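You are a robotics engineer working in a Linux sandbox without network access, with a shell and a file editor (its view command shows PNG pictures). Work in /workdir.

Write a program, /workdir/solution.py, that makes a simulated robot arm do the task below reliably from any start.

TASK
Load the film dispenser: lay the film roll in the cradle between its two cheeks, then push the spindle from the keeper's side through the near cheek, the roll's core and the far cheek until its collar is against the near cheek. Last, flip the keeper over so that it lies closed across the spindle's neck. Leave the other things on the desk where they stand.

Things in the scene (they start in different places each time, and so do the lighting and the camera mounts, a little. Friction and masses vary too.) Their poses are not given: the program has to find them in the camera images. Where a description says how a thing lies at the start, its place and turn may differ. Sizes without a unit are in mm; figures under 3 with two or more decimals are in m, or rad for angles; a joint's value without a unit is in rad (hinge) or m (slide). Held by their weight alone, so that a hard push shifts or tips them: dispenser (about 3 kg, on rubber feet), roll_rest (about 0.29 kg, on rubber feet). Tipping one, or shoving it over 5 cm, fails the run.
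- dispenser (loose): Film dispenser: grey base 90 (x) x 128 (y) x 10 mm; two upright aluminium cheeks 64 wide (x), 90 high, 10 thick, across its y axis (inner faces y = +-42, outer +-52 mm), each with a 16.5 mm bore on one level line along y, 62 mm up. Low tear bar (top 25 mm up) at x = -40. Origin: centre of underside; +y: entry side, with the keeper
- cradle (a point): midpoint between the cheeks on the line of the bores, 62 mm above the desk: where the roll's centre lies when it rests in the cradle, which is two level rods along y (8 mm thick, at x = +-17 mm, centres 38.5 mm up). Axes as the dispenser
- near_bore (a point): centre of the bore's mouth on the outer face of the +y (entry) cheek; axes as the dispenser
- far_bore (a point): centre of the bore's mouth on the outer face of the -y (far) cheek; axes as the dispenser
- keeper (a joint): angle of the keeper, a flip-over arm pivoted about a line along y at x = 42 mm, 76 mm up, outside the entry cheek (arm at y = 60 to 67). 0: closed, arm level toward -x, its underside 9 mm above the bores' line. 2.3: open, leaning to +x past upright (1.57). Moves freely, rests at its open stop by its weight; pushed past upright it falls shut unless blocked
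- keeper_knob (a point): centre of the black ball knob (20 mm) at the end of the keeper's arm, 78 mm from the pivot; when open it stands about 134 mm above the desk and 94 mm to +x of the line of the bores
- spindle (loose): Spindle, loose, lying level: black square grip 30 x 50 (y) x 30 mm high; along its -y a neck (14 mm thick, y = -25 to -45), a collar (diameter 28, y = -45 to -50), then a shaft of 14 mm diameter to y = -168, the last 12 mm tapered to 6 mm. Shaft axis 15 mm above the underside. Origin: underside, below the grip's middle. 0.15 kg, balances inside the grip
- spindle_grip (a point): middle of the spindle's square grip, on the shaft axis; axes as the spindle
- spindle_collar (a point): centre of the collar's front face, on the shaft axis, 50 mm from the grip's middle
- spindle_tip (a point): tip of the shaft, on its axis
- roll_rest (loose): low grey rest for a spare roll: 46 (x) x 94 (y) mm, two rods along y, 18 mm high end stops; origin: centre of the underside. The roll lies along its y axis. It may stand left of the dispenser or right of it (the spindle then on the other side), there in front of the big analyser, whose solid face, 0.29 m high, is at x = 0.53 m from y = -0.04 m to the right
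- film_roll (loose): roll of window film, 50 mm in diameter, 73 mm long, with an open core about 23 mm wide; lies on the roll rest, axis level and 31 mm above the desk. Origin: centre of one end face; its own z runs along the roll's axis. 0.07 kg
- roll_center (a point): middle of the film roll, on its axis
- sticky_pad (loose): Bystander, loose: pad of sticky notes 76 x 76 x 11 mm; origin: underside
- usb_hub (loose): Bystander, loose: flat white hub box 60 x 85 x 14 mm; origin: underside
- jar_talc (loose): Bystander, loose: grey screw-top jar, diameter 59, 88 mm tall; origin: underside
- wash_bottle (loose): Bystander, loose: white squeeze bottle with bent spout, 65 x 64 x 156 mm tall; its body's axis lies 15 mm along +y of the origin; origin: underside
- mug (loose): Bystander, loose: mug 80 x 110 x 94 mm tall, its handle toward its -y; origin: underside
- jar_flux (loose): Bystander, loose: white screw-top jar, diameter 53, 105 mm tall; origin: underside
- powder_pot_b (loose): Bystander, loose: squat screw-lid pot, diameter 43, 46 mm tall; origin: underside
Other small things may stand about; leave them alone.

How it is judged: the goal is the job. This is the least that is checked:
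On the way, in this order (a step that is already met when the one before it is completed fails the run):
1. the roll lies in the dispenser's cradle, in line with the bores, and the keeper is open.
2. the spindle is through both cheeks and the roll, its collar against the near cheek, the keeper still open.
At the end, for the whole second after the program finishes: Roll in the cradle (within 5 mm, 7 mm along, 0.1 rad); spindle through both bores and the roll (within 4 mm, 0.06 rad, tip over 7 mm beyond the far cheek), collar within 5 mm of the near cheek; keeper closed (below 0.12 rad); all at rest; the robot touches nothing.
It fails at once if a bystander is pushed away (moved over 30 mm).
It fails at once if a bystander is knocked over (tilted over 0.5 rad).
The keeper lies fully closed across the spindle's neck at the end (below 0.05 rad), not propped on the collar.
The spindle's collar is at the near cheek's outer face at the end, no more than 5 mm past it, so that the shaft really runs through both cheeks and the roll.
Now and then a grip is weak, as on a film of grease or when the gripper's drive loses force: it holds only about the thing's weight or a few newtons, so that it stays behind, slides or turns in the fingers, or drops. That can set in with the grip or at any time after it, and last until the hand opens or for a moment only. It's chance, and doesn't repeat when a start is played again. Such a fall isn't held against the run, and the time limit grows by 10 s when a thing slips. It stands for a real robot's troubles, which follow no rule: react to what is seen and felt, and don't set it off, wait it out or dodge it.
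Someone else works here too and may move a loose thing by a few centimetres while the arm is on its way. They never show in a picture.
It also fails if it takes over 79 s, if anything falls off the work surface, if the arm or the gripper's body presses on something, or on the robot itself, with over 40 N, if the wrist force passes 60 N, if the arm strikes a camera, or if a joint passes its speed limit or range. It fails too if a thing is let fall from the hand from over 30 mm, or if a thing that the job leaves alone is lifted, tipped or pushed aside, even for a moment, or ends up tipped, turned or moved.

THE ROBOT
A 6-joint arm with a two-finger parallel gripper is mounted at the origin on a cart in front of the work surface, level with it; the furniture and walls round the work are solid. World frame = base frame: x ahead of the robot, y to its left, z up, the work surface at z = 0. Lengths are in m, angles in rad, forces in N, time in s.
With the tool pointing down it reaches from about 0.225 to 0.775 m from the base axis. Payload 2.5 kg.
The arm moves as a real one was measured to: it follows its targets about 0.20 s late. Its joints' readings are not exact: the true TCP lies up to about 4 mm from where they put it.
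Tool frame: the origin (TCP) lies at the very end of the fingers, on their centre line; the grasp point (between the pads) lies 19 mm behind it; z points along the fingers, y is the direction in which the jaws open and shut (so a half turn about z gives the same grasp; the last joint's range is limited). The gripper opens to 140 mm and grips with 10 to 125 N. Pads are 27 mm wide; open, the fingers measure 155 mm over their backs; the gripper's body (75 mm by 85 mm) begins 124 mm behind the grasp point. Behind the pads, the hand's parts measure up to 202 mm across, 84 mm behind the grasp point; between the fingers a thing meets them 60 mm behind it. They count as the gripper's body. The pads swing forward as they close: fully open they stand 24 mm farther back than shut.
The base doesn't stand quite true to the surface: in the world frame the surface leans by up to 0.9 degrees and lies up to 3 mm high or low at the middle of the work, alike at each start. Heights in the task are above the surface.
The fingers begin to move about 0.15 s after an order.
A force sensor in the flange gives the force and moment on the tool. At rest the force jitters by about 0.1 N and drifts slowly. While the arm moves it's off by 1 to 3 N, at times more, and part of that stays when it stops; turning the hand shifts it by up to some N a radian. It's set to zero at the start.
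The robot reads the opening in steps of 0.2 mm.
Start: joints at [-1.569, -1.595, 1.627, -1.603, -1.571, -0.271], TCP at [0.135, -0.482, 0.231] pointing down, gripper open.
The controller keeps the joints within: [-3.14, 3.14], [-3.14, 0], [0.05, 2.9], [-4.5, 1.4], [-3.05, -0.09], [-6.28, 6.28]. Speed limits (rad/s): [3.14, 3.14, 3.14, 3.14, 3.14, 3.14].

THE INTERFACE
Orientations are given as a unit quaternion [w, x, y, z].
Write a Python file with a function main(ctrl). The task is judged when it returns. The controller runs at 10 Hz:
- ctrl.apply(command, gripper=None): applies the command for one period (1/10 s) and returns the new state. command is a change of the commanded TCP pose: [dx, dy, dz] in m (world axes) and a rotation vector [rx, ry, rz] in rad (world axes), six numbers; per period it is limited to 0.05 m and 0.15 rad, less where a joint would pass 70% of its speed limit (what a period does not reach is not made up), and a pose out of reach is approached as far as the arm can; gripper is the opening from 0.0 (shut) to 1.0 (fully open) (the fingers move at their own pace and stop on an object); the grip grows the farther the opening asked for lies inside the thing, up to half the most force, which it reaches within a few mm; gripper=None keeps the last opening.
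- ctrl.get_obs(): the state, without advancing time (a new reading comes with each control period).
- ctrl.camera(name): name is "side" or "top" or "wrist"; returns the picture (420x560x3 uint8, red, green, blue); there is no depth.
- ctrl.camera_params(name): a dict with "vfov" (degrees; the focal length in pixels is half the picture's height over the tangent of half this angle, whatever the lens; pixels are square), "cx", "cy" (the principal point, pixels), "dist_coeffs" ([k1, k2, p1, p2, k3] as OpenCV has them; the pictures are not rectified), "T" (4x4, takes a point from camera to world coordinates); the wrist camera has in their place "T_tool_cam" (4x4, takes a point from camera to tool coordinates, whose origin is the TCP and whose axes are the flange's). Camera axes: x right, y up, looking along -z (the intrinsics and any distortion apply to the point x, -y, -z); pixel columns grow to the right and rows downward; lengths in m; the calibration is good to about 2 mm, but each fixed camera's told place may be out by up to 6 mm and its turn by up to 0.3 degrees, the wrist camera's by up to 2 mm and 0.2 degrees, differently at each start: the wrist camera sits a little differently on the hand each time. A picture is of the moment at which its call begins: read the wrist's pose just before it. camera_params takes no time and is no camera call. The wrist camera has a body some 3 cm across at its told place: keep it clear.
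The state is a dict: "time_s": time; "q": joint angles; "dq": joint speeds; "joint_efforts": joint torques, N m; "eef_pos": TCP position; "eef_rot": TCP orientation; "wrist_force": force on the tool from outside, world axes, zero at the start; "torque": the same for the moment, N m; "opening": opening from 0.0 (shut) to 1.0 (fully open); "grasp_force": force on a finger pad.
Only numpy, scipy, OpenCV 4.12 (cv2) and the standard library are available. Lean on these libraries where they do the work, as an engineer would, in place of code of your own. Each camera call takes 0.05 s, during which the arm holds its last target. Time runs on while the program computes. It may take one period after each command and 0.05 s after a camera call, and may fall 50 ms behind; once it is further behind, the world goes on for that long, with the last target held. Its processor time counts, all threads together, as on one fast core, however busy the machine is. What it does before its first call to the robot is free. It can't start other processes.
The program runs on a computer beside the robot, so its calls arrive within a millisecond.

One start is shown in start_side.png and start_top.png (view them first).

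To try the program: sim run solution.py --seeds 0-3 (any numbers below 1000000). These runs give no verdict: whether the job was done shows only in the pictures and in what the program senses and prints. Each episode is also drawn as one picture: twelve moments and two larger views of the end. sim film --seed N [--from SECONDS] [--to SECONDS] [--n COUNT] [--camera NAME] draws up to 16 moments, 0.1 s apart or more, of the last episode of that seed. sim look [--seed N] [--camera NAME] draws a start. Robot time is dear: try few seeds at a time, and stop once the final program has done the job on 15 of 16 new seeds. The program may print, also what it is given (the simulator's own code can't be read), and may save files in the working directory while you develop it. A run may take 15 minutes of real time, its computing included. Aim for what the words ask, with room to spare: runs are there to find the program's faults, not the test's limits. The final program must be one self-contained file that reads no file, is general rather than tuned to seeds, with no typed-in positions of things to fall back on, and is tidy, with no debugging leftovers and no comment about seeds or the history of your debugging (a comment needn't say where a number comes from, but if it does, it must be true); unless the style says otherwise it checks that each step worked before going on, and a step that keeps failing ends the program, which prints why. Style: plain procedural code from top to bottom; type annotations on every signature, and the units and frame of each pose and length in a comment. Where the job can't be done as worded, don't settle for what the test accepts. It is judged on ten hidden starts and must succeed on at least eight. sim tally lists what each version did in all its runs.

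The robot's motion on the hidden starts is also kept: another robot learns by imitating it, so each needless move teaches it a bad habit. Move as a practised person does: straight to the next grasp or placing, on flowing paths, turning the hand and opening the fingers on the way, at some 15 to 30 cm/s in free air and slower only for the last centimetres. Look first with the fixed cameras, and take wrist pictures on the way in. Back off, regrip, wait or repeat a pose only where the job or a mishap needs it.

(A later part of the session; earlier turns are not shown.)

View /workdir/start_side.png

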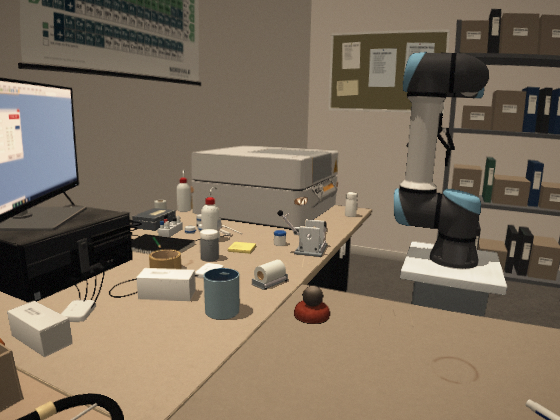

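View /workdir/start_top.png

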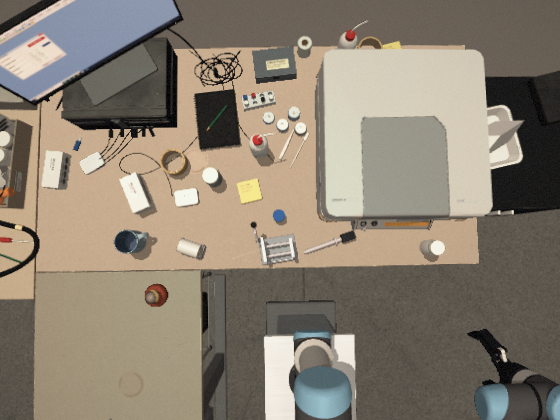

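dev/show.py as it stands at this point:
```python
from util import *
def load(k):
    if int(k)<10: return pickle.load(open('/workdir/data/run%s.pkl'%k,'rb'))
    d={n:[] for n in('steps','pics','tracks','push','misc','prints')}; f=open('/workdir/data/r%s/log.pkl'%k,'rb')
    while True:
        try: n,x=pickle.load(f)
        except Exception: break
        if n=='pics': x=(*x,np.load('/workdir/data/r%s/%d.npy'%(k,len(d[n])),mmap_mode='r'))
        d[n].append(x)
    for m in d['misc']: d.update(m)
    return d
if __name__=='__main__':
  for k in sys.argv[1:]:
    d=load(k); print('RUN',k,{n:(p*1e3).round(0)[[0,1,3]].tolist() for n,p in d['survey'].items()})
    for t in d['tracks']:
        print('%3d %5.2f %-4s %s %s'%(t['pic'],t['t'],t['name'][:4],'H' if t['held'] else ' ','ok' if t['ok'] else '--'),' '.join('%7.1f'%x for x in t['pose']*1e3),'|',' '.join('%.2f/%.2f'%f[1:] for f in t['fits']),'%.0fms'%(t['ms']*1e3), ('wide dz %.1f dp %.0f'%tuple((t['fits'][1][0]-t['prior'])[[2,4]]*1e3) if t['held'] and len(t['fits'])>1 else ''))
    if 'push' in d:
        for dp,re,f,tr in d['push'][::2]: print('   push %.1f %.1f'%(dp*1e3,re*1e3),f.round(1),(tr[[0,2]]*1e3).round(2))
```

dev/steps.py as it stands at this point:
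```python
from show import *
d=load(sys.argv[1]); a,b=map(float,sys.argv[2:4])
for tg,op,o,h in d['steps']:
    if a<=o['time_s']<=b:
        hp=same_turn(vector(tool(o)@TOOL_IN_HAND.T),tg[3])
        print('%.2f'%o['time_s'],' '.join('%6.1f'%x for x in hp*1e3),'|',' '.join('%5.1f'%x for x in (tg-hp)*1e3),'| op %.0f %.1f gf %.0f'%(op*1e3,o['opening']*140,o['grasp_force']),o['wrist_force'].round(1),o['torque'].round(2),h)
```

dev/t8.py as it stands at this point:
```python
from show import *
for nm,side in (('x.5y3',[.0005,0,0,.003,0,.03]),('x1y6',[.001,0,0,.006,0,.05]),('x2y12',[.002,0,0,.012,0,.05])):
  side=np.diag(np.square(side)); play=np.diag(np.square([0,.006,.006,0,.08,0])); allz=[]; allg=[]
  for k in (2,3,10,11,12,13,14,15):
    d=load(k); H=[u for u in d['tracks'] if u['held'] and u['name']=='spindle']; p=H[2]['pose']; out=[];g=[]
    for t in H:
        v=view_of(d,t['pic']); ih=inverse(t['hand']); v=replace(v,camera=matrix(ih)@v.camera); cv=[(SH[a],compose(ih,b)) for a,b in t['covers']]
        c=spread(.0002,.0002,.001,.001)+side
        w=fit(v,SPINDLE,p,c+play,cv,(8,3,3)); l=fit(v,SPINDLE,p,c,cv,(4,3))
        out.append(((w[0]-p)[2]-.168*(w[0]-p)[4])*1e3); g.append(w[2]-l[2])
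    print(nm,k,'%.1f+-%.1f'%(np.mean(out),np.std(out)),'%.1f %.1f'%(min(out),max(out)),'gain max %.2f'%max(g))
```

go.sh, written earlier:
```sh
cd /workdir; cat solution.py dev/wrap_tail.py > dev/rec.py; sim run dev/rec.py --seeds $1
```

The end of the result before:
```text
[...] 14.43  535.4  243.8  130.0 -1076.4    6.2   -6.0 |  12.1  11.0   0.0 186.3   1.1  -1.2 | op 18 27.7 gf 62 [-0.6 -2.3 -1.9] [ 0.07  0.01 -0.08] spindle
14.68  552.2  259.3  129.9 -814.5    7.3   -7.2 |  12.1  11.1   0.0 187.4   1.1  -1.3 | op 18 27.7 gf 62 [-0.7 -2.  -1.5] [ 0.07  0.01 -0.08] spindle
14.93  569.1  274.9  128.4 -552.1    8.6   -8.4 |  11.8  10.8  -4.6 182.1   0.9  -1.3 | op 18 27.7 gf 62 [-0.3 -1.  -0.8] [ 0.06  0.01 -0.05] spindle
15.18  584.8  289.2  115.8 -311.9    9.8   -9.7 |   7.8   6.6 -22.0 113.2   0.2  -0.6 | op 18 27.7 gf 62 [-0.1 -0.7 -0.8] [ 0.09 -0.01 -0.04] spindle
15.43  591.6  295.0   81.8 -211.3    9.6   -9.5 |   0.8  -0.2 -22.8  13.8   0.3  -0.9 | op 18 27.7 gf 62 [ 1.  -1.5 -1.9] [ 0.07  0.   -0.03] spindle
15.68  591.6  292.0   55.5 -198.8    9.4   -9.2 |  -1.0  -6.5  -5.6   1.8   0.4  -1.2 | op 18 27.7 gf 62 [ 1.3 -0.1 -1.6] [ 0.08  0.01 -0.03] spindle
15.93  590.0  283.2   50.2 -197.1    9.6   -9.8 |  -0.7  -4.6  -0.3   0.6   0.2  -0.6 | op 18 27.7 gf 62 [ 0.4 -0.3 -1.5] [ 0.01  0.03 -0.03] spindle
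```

```bash
cd /workdir && printf 'roll t 0.05 0.6 6\nspindle t 0.05 0.6 5\n' > dev/fault && bash dev/go.sh 200; printf 'roll t 1.0 0.4 8\nspindle t 1.2 0.4 8\n' > dev/fault && bash dev/go.sh 201
```

```text
seed 200: stopped at 17.12 s: the force at the wrist passed 60 N (17.12 s, 0.32 s of it while the program computed)
  peaks (forces smoothed over 0.04 s; joint_speed as a share of its limit): {'wrist_N': 62.8, 'joint_speed': 0.36}
  printed:
    record 22
    5.8 FAULT {'name': 'roll', 'trig': 't', 'v': 0.05, 'dur': 0.6, 'extra': 6.0, 't0': 5.7667, 'w': 0.046765} [ 0.4624  0.4372  0.0144 -0.3554  0.012   0.0005]
    6.6 carrying the roll: dropped
    7.1 found roll [ 0.4633  0.4371  0.0295 -0.355   0.0024  0.0051] rest
seed 200 drawn, picture: /workdir/pics/film_22_200.png
1 run
seed 201: ran (30.63 s, 0.88 s of it while the program computed)
  peaks (forces smoothed over 0.04 s; joint_speed as a share of its limit): {'wrist_N': 6.76, 'joint_speed': 0.42}
  printed:
    record 23
    6.7 FAULT {'name': 'roll', 'trig': 't', 'v': 1.0, 'dur': 0.4, 'extra': 8.0, 't0': 6.6667, 'w': 0.046765} [ 0.445   0.3474  0.1323 -0.1428  0.0101 -0.0045]
    7.3 carrying the roll: dropped
    7.8 found roll [ 0.4704  0.1214  0.0235 -1.4662 -0.1512 -0.0083] rest
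    10.7 picking the roll: unseen
    14.5 found roll [ 0.4471  0.1043  0.0277 -3.0397  0.0017  0.1871] rest
    17.6 picking the roll: unseen
    19.5 found roll [ 0.4379  0.2036  0.02    0.3242  0.0195 -0.1024] rest
    20.9 picking the roll: unseen
    27.0 stopped: the roll cannot be found
    29.2 AUDIT keeper -0.04 (0.19) spindle [  -35.1  -384.7   -39.  -1051.8     0.9    -4.9] 0.0
seed 201 drawn, picture: /workdir/pics/film_23_201.png
1 run
```

View /workdir/pics/film_22_200.png

View /workdir/pics/film_23_201.png

```bash
cd /workdir && python3 dev/show.py 22 | cut -c1-150; python3 dev/steps.py 22 15.5 18 | cut -c1-170
```

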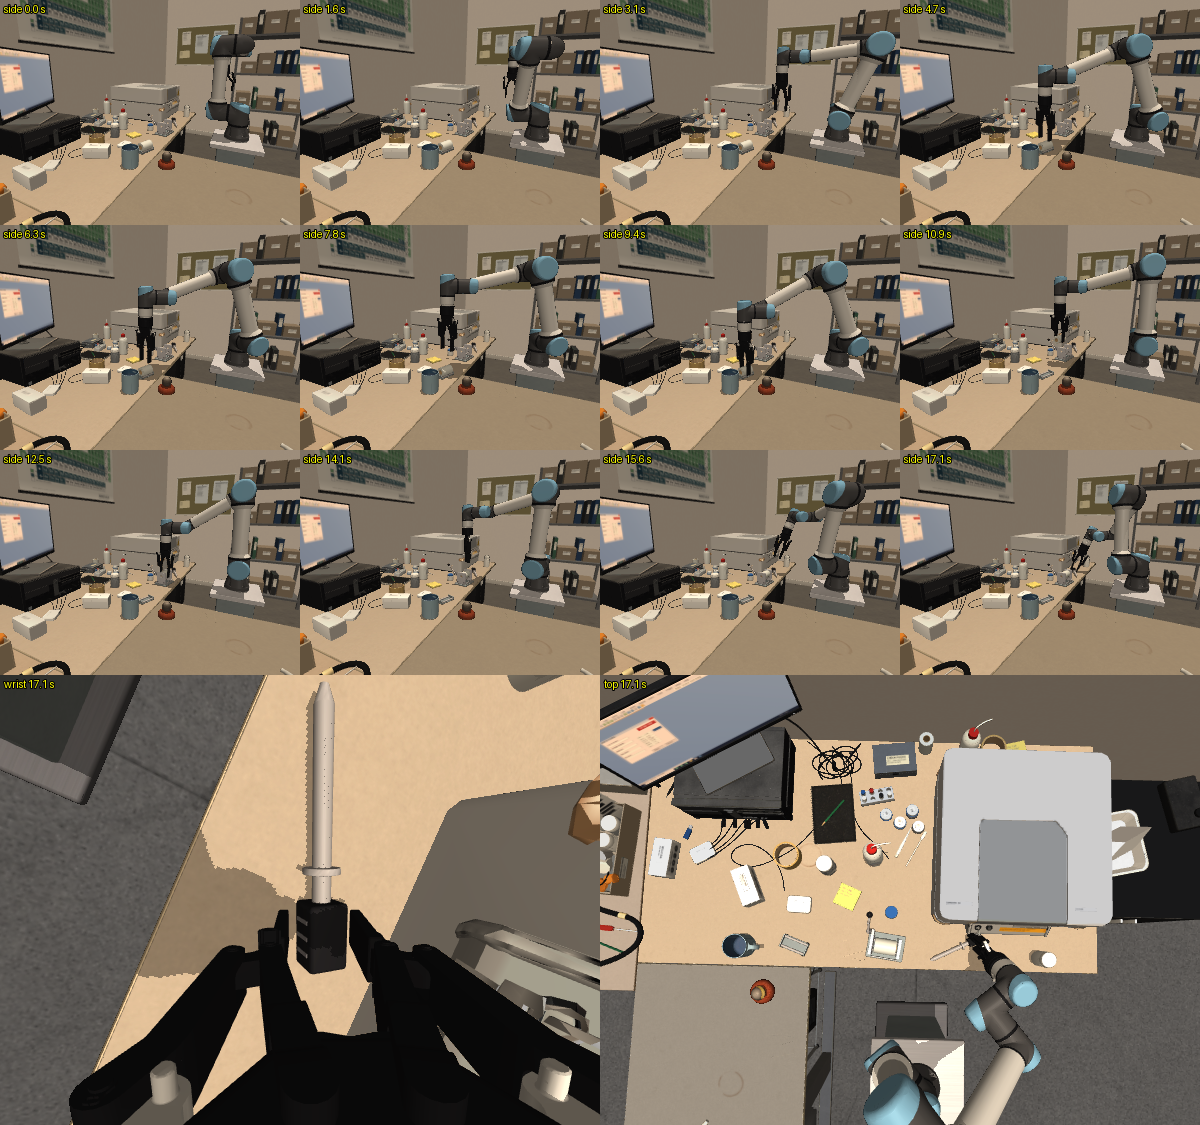

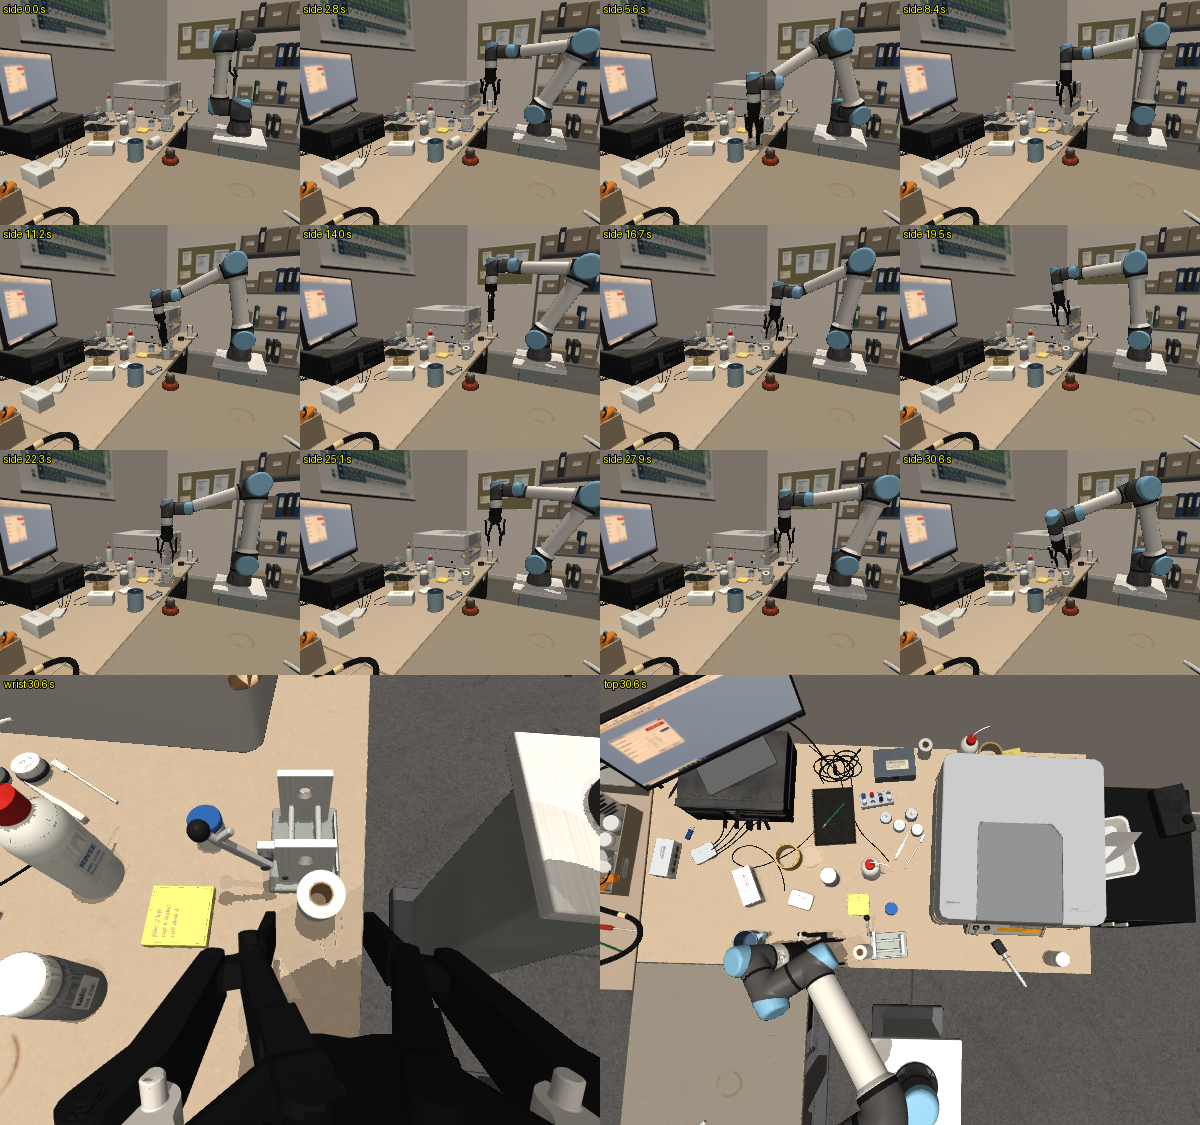

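```text
RUN 22 {'dispenser': [459.0, 112.0, -141.0], 'roll': [457.0, 428.0, -348.0], 'spindle': [488.0, -194.0, -2695.0]}
  1  3.37 roll   --   456.8   428.4    31.0  -348.4    12.6    -8.2 | 0.00/0.00 8ms 
  2  3.62 roll   --   456.8   428.4    31.0  -348.4    12.6    -8.2 | 0.30/0.27 0.22/0.57 0.27/0.58 88ms 
  3  3.87 roll   ok   464.3   439.6    30.1  -361.6    12.5    -8.2 | 0.45/0.51 0.69/0.49 0.67/0.50 94ms 
  4  4.12 roll   ok   464.3   440.5    29.2  -361.0    12.5    -8.2 | 0.60/0.57 0.60/0.57 0.33/0.57 100ms 
  5  4.37 roll   ok   463.3   438.7    29.9  -358.6    12.5    -8.2 | 0.70/0.56 17ms 
  6  4.62 roll   ok   462.6   437.2    29.6  -357.3    12.2    -8.2 | 0.75/0.56 12ms 
  7  4.87 roll   ok   462.6   436.9    29.7  -356.3    12.0    -8.2 | 0.77/0.56 16ms 
  8  5.12 roll   ok   462.5   436.8    29.8  -355.7    11.6    -8.2 | 0.77/0.56 4ms 
  9  5.77 roll H ok     0.9     0.3    16.0    -1.9    -0.1   -13.6 | 0.72/0.20 16ms 
 10  6.22 roll H --     0.9     0.3    16.0    -1.9    -0.1   -13.6 | 0.06/0.20 9ms 
 11  6.47 roll H --     0.9     0.3    16.0    -1.9    -0.1   -13.6 | 0.19/0.20 13ms 
 12  7.12 roll   ok   463.3   437.1    29.5  -355.0     2.4     5.1 | 0.28/0.21 0.78/0.30 0.00/0.00 0.64/0.30 0.74/0.30 0.68/0.30 0.47/0.30 0.16/0.49 
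 13  7.37 roll   ok   463.2   437.5    29.7  -355.4     5.1     1.4 | 0.78/0.61 12ms 
 14  7.62 roll   ok   463.3   438.7    29.2  -357.7    10.2    -2.2 | 0.72/0.59 8ms 
 15  7.87 roll   ok   463.1   438.7    28.3  -358.8     3.7    -4.6 | 0.67/0.59 16ms 
 16  8.12 roll   ok   463.0   437.6    27.4  -358.7    -1.6    -7.4 | 0.72/0.56 16ms 
 17  8.37 roll   ok   462.9   437.4    26.9  -357.9    -5.7    -8.6 | 0.77/0.56 12ms 
 18  8.62 roll   ok   462.9   437.4    27.0  -356.9    -9.1    -9.3 | 0.77/0.56 15ms 
 19  9.37 roll H ok     0.4     0.2    16.0     2.3    -0.1    34.2 | 0.58/0.20 8ms 
 20  9.82 roll H ok     0.5     0.1    15.9     1.8    -0.1    48.3 | 0.54/0.20 4ms 
 21 10.07 roll H ok     0.5     0.0    15.9     1.3    -0.2    57.6 | 0.56/0.20 8ms 
 22 10.32 roll H --     0.5     0.0    15.9     1.3    -0.2    57.6 | 0.52/0.20 11ms 
 22 10.32 disp   ok   467.7   117.1    59.8  -132.9    10.2   -10.5 | 0.70/0.42 12ms 
 23 10.57 roll H --     0.5     0.0    15.9     1.3    -0.2    57.6 | 0.46/0.20 7ms 
 23 10.57 disp   ok   466.7   116.7    59.4  -144.9    10.5   -10.3 | 0.56/0.97 0.56/0.97 0.35/1.07 143ms 
 24 10.82 roll H ok     0.6    -0.0    15.9     1.1    -0.3    64.0 | 0.59/0.20 12ms 
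 24 10.82 disp   ok   466.4   117.2    59.3  -136.2    11.1   -10.9 | 0.54/1.36 0.56/1.36 0.41/1.35 99ms 
 25 11.07 roll H --     0.6    -0.0    15.9     1.1    -0.3    64.0 | 0.46/0.20 4ms 
 25 11.07 disp   ok   466.3   118.6    59.2  -132.5    10.8   -11.2 | 0.58/1.25 16ms 
 26 11.32 roll H --     0.6    -0.0    15.9     1.1    -0.3    64.0 | 0.43/0.20 16ms 
 26 11.32 disp   ok   466.0   119.3    59.2  -134.4    10.6   -11.4 | 0.73/0.65 20ms 
 27 11.57 roll H --     0.6    -0.0    15.9     1.1    -0.3    64.0 | 0.44/0.20 12ms 
 27 11.57 disp   ok   465.8   119.6    59.2  -134.6    10.7   -11.5 | 0.72/0.47 16ms 
 28 11.82 roll H --     0.6    -0.0    15.9     1.1    -0.3    64.0 | 0.41/0.20 16ms 
 28 11.82 disp   ok   466.0   119.5    59.2  -135.8    10.8   -11.5 | 0.75/0.46 20ms 
 29 12.07 roll H --     0.6    -0.0    15.9     1.1    -0.3    64.0 | 0.33/0.17 16ms 
 29 12.07 disp   ok   466.1   119.5    58.7  -136.8    11.0   -11.4 | 0.74/0.50 20ms 
 30 12.32 roll H ok     0.5     0.1    15.9     0.6    -0.3    64.9 | 0.55/0.12 16ms 
 30 12.32 disp   ok   466.0   119.5    58.8  -138.0    11.1   -11.3 | 0.78/0.54 20ms 
 32 13.22 disp   ok   466.1   119.7    59.4  -139.2    11.0   -11.1 | 0.79/0.63 12ms 
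 33 13.67 disp   ok   465.9   119.2    59.5  -141.2    11.0   -11.1 | 0.72/0.65 16ms 
 34 14.12 disp   ok   466.1   118.5    59.3  -144.3    11.0   -11.1 | 0.76/0.80 16ms 
 34 14.12 spin   --   494.0  -185.7    15.0 -2694.6    -2.9    14.7 | 0.47/0.50 0.50/0.50 0.38/0.48 95ms 
 35 14.57 disp   ok   466.4   118.3    59.1  -147.1    11.1   -11.5 | 0.74/0.74 20ms 
 35 14.57 spin   ok   496.8  -188.4    12.1 -2690.9    -2.9    14.7 | 0.55/0.53 0.55/0.53 0.37/0.52 130ms 
 36 14.92 disp   ok   466.8   118.2    58.9  -150.0    11.2   -11.6 | 0.55/1.19 0.57/1.19 0.34/1.15 157ms 
 36 14.92 spin   ok   496.6  -189.4    11.0 -2686.6    -2.8    14.7 | 0.65/0.52 0.66/0.53 0.44/0.53 85ms 
 37 15.17 disp   ok   466.8   118.1    58.7  -150.9    11.4   -11.7 | 0.55/1.21 0.55/1.21 0.42/1.20 134ms 
 37 15.17 spin   ok   496.7  -189.8    10.7 -2686.0    -2.8    14.7 | 0.88/0.25 15ms 
 38 15.42 disp   --   466.8   118.1    58.7  -150.9    11.4   -11.7 | 0.52/1.21 0.53/1.21 0.35/1.18 123ms 
 38 15.42 spin   ok   496.6  -190.1    10.4 -2685.4    -2.7    14.7 | 0.76/0.23 8ms 
 39 15.67 disp   --   466.8   118.1    58.7  -150.9    11.4   -11.7 | 0.48/0.92 0.49/0.93 0.29/1.01 114ms 
 39 15.67 spin   ok   496.7  -190.6     9.9 -2683.8    -2.6    14.7 | 0.72/0.26 0.67/0.28 0.43/0.39 94ms 
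 40 15.92 spin   ok   496.5  -190.6     9.2 -2683.6    -2.5    14.7 | 0.71/0.48 0.69/0.48 0.66/0.48 89ms 
 41 16.17 spin   ok   496.5  -189.3     8.6 -2682.5    -2.4    14.8 | 0.74/0.52 12ms 
 42 16.42 spin   ok   496.6  -188.5     8.0 -2681.5    -2.4    14.8 | 0.77/0.52 19ms 
 43 16.67 spin   ok   496.6  -188.4     8.0 -2680.8    -2.2    14.8 | 0.79/0.52 16ms 
15.57  452.1 -111.6  139.3 -2438.8   -0.7  359.9 |  -2.6 -38.1  -0.9 -107.0  -1.2  17.6 | op 46 46.0 gf 0 [1.2 1.9 1.5] [-0.38  0.53  0.04] None
15.67  451.3 -132.0  138.6 -2497.8   -1.1  369.6 |  -1.5 -48.0  -6.0 -120.8  -1.3  19.6 | op 46 46.0 gf 0 [1.6 2.8 1. ] [-0.33  0.54  0.07] None
15.82  451.0 -165.3  134.2 -2582.2   -1.5  383.2 |   2.5 -34.6 -14.8 -85.6  -1.1  14.2 | op 46 46.0 gf 0 [2.1 1.8 1.2] [-0.4   0.64  0.01] None
15.92  453.0 -183.4  126.2 -2626.8   -1.1  390.5 |  10.4 -18.3 -34.0 -57.0  -1.6   9.5 | op 46 46.0 gf 0 [ 1.4 -0.1  1.4] [-0.47  0.67  0.  ] None
16.07  460.1 -197.1  103.0 -2667.4   -2.4  397.1 |  10.1  -1.1 -30.0 -16.2  -0.1   2.9 | op 46 46.0 gf 0 [1.8 0.7 0.8] [-0.42  0.66  0.01] None
16.17  465.7 -198.7   87.1 -2677.5   -2.2  398.8 |  11.7   4.2 -33.2  -6.1  -0.3   1.2 | op 46 46.0 gf 0 [2.  0.7 1.5] [-0.38  0.67  0.  ] None
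16.32  474.0 -196.1   63.6 -2682.0   -3.1  399.5 |   8.1   5.2 -22.6  -0.5   0.6   0.5 | op 46 46.0 gf 0 [2.1 0.8 0.4] [-0.36  0.68  0.02] None
16.42  478.5 -193.7   51.4 -2682.4   -2.6  399.8 |   8.0   5.0 -22.4  -0.1   0.1   0.2 | op 46 46.0 gf 0 [1.9 0.4 0.1] [-0.34  0.68  0.02] None
16.57  484.2 -190.2   35.5 -2682.4   -2.9  399.9 |   5.3   3.7 -14.8   1.0   0.5   0.1 | op 46 46.0 gf 0 [2.8 0.5 0.4] [-0.34  0.68  0.01] None
16.67  487.2 -188.3   27.5 -2682.0   -2.5  400.0 |   5.4   3.4 -14.7   0.5   0.2   0.0 | op 46 46.0 gf 0 [2.2 1.1 0.5] [-0.32  0.67  0.01] None
16.82  491.0 -186.0   17.1 -2681.5   -2.6  399.9 |   3.6   2.1  -9.6   0.7   0.3   0.1 | op 46 46.0 gf 0 [2.3 1.3 0.9] [-0.33  0.67  0.03] None
16.92  492.9 -184.9   12.0 -2681.1   -2.4  399.9 |   2.4   1.4  -6.4   0.3   0.2   0.1 | op 46 46.0 gf 0 [2.4 0.7 0.7] [-0.35  0.67  0.03] None
17.02  494.1 -184.0    8.5 -2680.8   -2.6  399.9 |   1.1   0.6  -2.8   0.1   0.3   0.1 | op 46 46.0 gf 2 [0.7 0.8 3. ] [-0.41  0.98  0.06] None
17.12  494.6 -184.3    7.7 -2681.8   -1.3  399.1 |   0.7   0.8  -2.0   1.0  -0.9   0.9 | op 46 46.0 gf 31 [-38.   10.5  62.4] [5.66 8.08 2.82] None
```

```bash
cd /workdir/dev && cat > t8.py <<'EOF'
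from show import *
for k in range(10,24):
    try: d=load(k)
    except Exception as e: continue
    st=d['steps']; row='%d'%k
    for name,h in(('roll',.031),('spindle',.015)):
        tg=[s for s in st if s[3]==name]
        if not tg and not(k==22): continue
        t=tg[0][2]['time_s'] if tg else 99
        tr=[x for x in d['tracks'] if x['name']==name and x['ok'] and not x['held'] and x['t']<t]
        if not tr: continue
        p=tr[-1]['pose']; lean=tg[0][0][5] if tg else .4
        row+=' | %s xy %4.0f %4.0f desk0 %5.1f lean %5.2f'%(name,p[0]*1e3,p[1]*1e3,(p[2]-h-DESK_SLOPE@(p[:2]-[.5,.1]))*1e3,lean)
        if name=='spindle':
            D=[x for x in d['tracks'] if x['name']=='dispenser' and x['ok'] and x['t']<t][-1]['pose']
            row+=' disp desk0 %5.1f'%((D[2]-.062-DESK_SLOPE@(D[:2]-[.5,.1]))*1e3)
    print(row)
EOF
python3 t8.py; python3 show.py 23 | cut -c1-200 | sed -n '8,60p'
```

```text
10 | roll xy  486 -138 desk0  -1.8 lean -0.40 | spindle xy  432  354 desk0  -4.9 lean  0.00 disp desk0  -2.4
11 | roll xy  442  -31 desk0  -1.1 lean  0.00 | spindle xy  460  264 desk0  -5.1 lean  0.00 disp desk0  -2.6
12 | roll xy  481 -223 desk0   1.9 lean -0.40 | spindle xy  482  411 desk0  -4.6 lean -0.00 disp desk0  -1.2
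13 | roll xy  575  370 desk0  -2.1 lean -0.00 | spindle xy  480 -157 desk0  -0.2 lean -0.25 disp desk0  -0.1
14 | roll xy  490  318 desk0  -1.1 lean  0.00 | spindle xy  490 -188 desk0  -1.5 lean  0.40 disp desk0  -0.6
15 | roll xy  471  -11 desk0   1.9 lean -0.05 | spindle xy  521  495 desk0  -2.9 lean  0.00 disp desk0  -1.2
16 | roll xy  481 -223 desk0   1.9 lean -0.40 | spindle xy  482  411 desk0  -3.9 lean -0.00 disp desk0  -1.1
17 | roll xy  457 -209 desk0   2.3 lean -0.05 | spindle xy  475  179 desk0  -3.9 lean -0.00 disp desk0  -0.7
18 | roll xy  430 -182 desk0   1.1 lean -0.00 | spindle xy  662  262 desk0  -4.0 lean  0.15 disp desk0   0.3
19 | roll xy  532  389 desk0  -0.6 lean -0.00 | spindle xy  489 -400 desk0   0.6 lean  0.20 disp desk0   0.1
20 | roll xy  484 -181 desk0   1.3 lean -0.40 | spindle xy  525  458 desk0  -4.8 lean -0.00 disp desk0  -0.8
21 | roll xy  505  440 desk0  -3.2 lean -0.00 | spindle xy  462 -256 desk0  -1.5 lean  0.00 disp desk0  -1.8
22 | roll xy  463  437 desk0  -3.8 lean -0.00 | spindle xy  497 -188 desk0  -4.4 lean  0.40 disp desk0  -3.0
23 | roll xy  438  417 desk0  -3.0 lean -0.00
  7  4.72 roll   ok   437.9   416.6    30.1  -271.0    11.3    -9.2 | 0.75/0.56 21ms 
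  8  4.97 roll   ok   437.9   416.5    30.1  -271.0    11.0    -9.3 | 0.78/0.56 20ms 
  9  5.72 roll H ok     0.8    -0.1    15.9    -6.4    -0.1   -15.9 | 0.67/0.20 8ms 
 10  6.17 roll H ok     0.8    -0.0    15.9    -6.3    -0.2   -21.4 | 0.73/0.20 16ms 
 11  6.42 roll H ok     0.9    -0.0    15.8    -6.7    -0.2   -27.7 | 0.69/0.20 12ms 
 12  6.67 roll H ok     0.9     0.0    15.7    -6.5    -0.3   -30.6 | 0.74/0.20 12ms 
 12  6.67 disp   ok   470.6   106.8    59.0   102.8     7.6   -12.8 | 0.71/0.52 16ms 
 13  6.92 roll H ok     0.9    -0.0    15.7    -6.7    -0.3   -31.3 | 0.53/0.21 12ms 
 13  6.92 disp   ok   470.3   106.8    58.8   101.2     7.3   -12.8 | 0.68/1.00 20ms 
 14  7.17 roll H --     0.9    -0.0    15.7    -6.7    -0.3   -31.3 | 0.10/0.21 16ms 
 14  7.17 disp   ok   470.4   106.9    59.3   105.6     7.3   -12.9 | 0.70/1.46 24ms 
 15  7.82 roll   ok   470.4   121.4    23.5 -1466.2  -151.2    -8.3 | 0.33/0.21 0.00/0.00 0.41/0.26 0.48/0.17 0.42/0.30 0.45/0.16 0.42/0.15 0.25/0.60 0.00/0.00 0.48/0.27 0.48/0.17 0.21/0.62 0.69/0.19 
 16  8.29 roll   --   470.4   121.4    23.5 -1466.2  -151.2    -8.3 | 0.48/0.30 0.54/0.37 0.48/0.40 79ms 
 17  8.74 roll   --   470.4   121.4    23.5 -1466.2  -151.2    -8.3 | 0.50/0.24 0.39/0.38 0.40/0.40 72ms 
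 18  9.19 roll   --   470.4   121.4    23.5 -1466.2  -151.2    -8.3 | 0.44/0.19 0.43/0.14 0.55/0.26 66ms 
 19  9.44 roll   --   470.4   121.4    23.5 -1466.2  -151.2    -8.3 | 0.44/0.18 0.52/0.52 0.23/0.49 88ms 
 20  9.69 roll   --   470.4   121.4    23.5 -1466.2  -151.2    -8.3 | 0.46/0.18 0.20/0.52 0.42/0.53 91ms 
 21  9.94 roll   --   470.4   121.4    23.5 -1466.2  -151.2    -8.3 | 0.42/0.22 0.47/0.58 0.23/0.43 79ms 
 22 10.19 roll   --   470.4   121.4    23.5 -1466.2  -151.2    -8.3 | 0.52/0.19 0.42/0.54 0.23/0.45 74ms 
 23 10.44 roll   --   470.4   121.4    23.5 -1466.2  -151.2    -8.3 | 0.50/0.17 0.30/0.42 0.40/0.23 67ms 
 24 10.69 roll   --   470.4   121.4    23.5 -1466.2  -151.2    -8.3 | 0.27/0.16 0.40/0.33 0.54/0.41 67ms 
 25 11.24 roll   --   470.4   121.4    23.5 -1466.2  -151.2    -8.3 | 0.43/0.22 0.50/0.15 0.46/0.14 0.45/0.14 0.53/0.30 0.44/0.33 0.34/0.23 0.44/0.14 0.36/0.18 0.44/0.75 0ms 
 26 12.69 roll   --   470.4   121.4    23.5 -1466.2  -151.2    -8.3 | 0.48/0.29 0.50/0.19 0.50/0.19 0.50/0.19 0.51/0.19 0.45/0.40 0.45/0.26 0.49/0.25 0.50/0.24 0.46/0.28 0ms 
 28 14.48 roll   ok   447.1   104.3    27.7 -3039.7     1.7   187.1 | 0.39/0.23 0.57/0.27 0.55/0.27 0.41/0.25 0.44/0.25 0.36/0.46 0.61/0.46 0.60/0.48 0.59/0.51 0.51/0.46 0ms 
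 29 14.93 roll   ok   444.0   102.6    34.1   101.9     9.9  -166.2 | 0.68/0.29 12ms 
 30 15.38 roll   ok   444.6   102.2    33.0    99.7    10.0  -170.6 | 0.69/0.15 8ms 
 31 15.63 roll   ok   445.7   101.9    31.4   102.3    10.5  -173.4 | 0.58/0.17 0.21/0.60 0.25/0.59 79ms 
 32 15.88 roll   ok   445.5   101.4    31.0   104.0    14.7  -182.4 | 0.53/0.23 0.49/0.33 0.56/0.22 70ms 
 33 16.13 roll   ok   478.9    89.6    30.9   106.0    15.3  -183.5 | 0.42/0.23 0.70/0.18 0.39/0.27 63ms 
 34 16.38 roll   --   478.9    89.6    30.9   106.0    15.3  -183.5 | 0.50/0.27 0.42/0.36 0.57/0.28 79ms 
 35 16.63 roll   --   478.9    89.6    30.9   106.0    15.3  -183.5 | 0.38/0.24 0.31/0.19 0.58/0.07 70ms 
 36 16.88 roll   --   478.9    89.6    30.9   106.0    15.3  -183.5 | 0.38/0.24 0.32/0.11 0.38/0.29 71ms 
 37 17.13 roll   --   478.9    89.6    30.9   106.0    15.3  -183.5 | 0.36/0.25 0.43/0.11 0.10/0.12 72ms 
 38 17.38 roll   --   478.9    89.6    30.9   106.0    15.3  -183.5 | 0.31/0.66 0.38/0.10 0.17/0.15 62ms 
 39 17.63 roll   --   478.9    89.6    30.9   106.0    15.3  -183.5 | 0.30/0.68 0.42/0.07 0.56/0.15 77ms 
 40 18.08 roll   --   478.9    89.6    30.9   106.0    15.3  -183.5 | 0.31/0.11 0.34/0.24 0.36/0.30 0.34/0.24 0.15/0.31 0.43/0.55 0.24/0.65 0.20/0.52 0.18/0.67 0.19/0.54 0ms 
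 41 19.53 roll   ok   437.9   203.6    20.0   324.2    19.5  -102.4 | 0.27/0.10 0.35/0.27 0.36/0.26 0.50/0.18 0.61/0.28 0.40/0.35 0.37/0.83 0.43/0.78 0.66/0.28 0.40/0.40 0ms 
 42 19.78 roll   ok   437.0   205.1    17.2   339.8    16.9  -129.5 | 0.68/0.28 8ms 
 43 20.03 roll   ok   438.1   203.2    19.2   341.1    13.6  -137.3 | 0.63/0.29 0.63/0.16 0.66/0.29 44ms 
 44 20.28 roll   --   438.1   203.2    19.2   341.1    13.6  -137.3 | 0.51/0.32 0.45/0.33 0.56/0.32 48ms 
 45 20.53 roll   --   438.1   203.2    19.2   341.1    13.6  -137.3 | 0.25/0.37 0.51/0.36 0.49/0.34 80ms 
 46 20.78 roll   --   438.1   203.2    19.2   341.1    13.6  -137.3 | 0.17/0.33 0.40/0.22 0.48/0.35 48ms 
 47 21.43 roll   --   438.1   203.2    19.2   341.1    13.6  -137.3 | 0.41/0.21 0.54/0.26 0.41/0.30 0.43/0.19 0.40/0.10 0.30/0.21 0.56/0.27 0.17/0.56 0.43/0.19 0.39/0.19 0ms 
 48 22.94 roll   --   438.1   203.2    19.2   341.1    13.6  -137.3 | 0.40/0.18 0.55/0.30 0.48/0.30 0.47/0.18 0.46/0.19 0.48/0.33 0.53/0.81 0.26/0.77 0.44/0.25 0.45/0.25 0ms 
 50 24.61 roll   --   438.1   203.2    19.2   341.1    13.6  -137.3 | 0.24/0.18 0.59/0.20 0.76/0.11 0.65/0.15 0.44/0.22 0.35/0.29 0.55/0.24 0.73/0.14 0.75/0.15 0.29/0.45 0ms 
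 52 25.67 roll   --   438.1   203.2    19.2   341.1    13.6  -137.3 | 0.30/0.10 0.70/0.19 0.76/0.11 0.48/0.20 0.44/0.21 0.57/0.18 0.62/0.24 0.79/0.11 0.45/0.30 0.54/0.45 0ms 
 54 26.55 roll   --   438.1   203.2    19.2   341.1    13.6  -137.3 | 0.38/0.06 0.50/0.19 0.41/0.22 0.72/0.10 0.48/0.17 0.40/0.08 0.55/0.28 0.26/0.44 0.73/0.10 0.30/0.44 0ms
```

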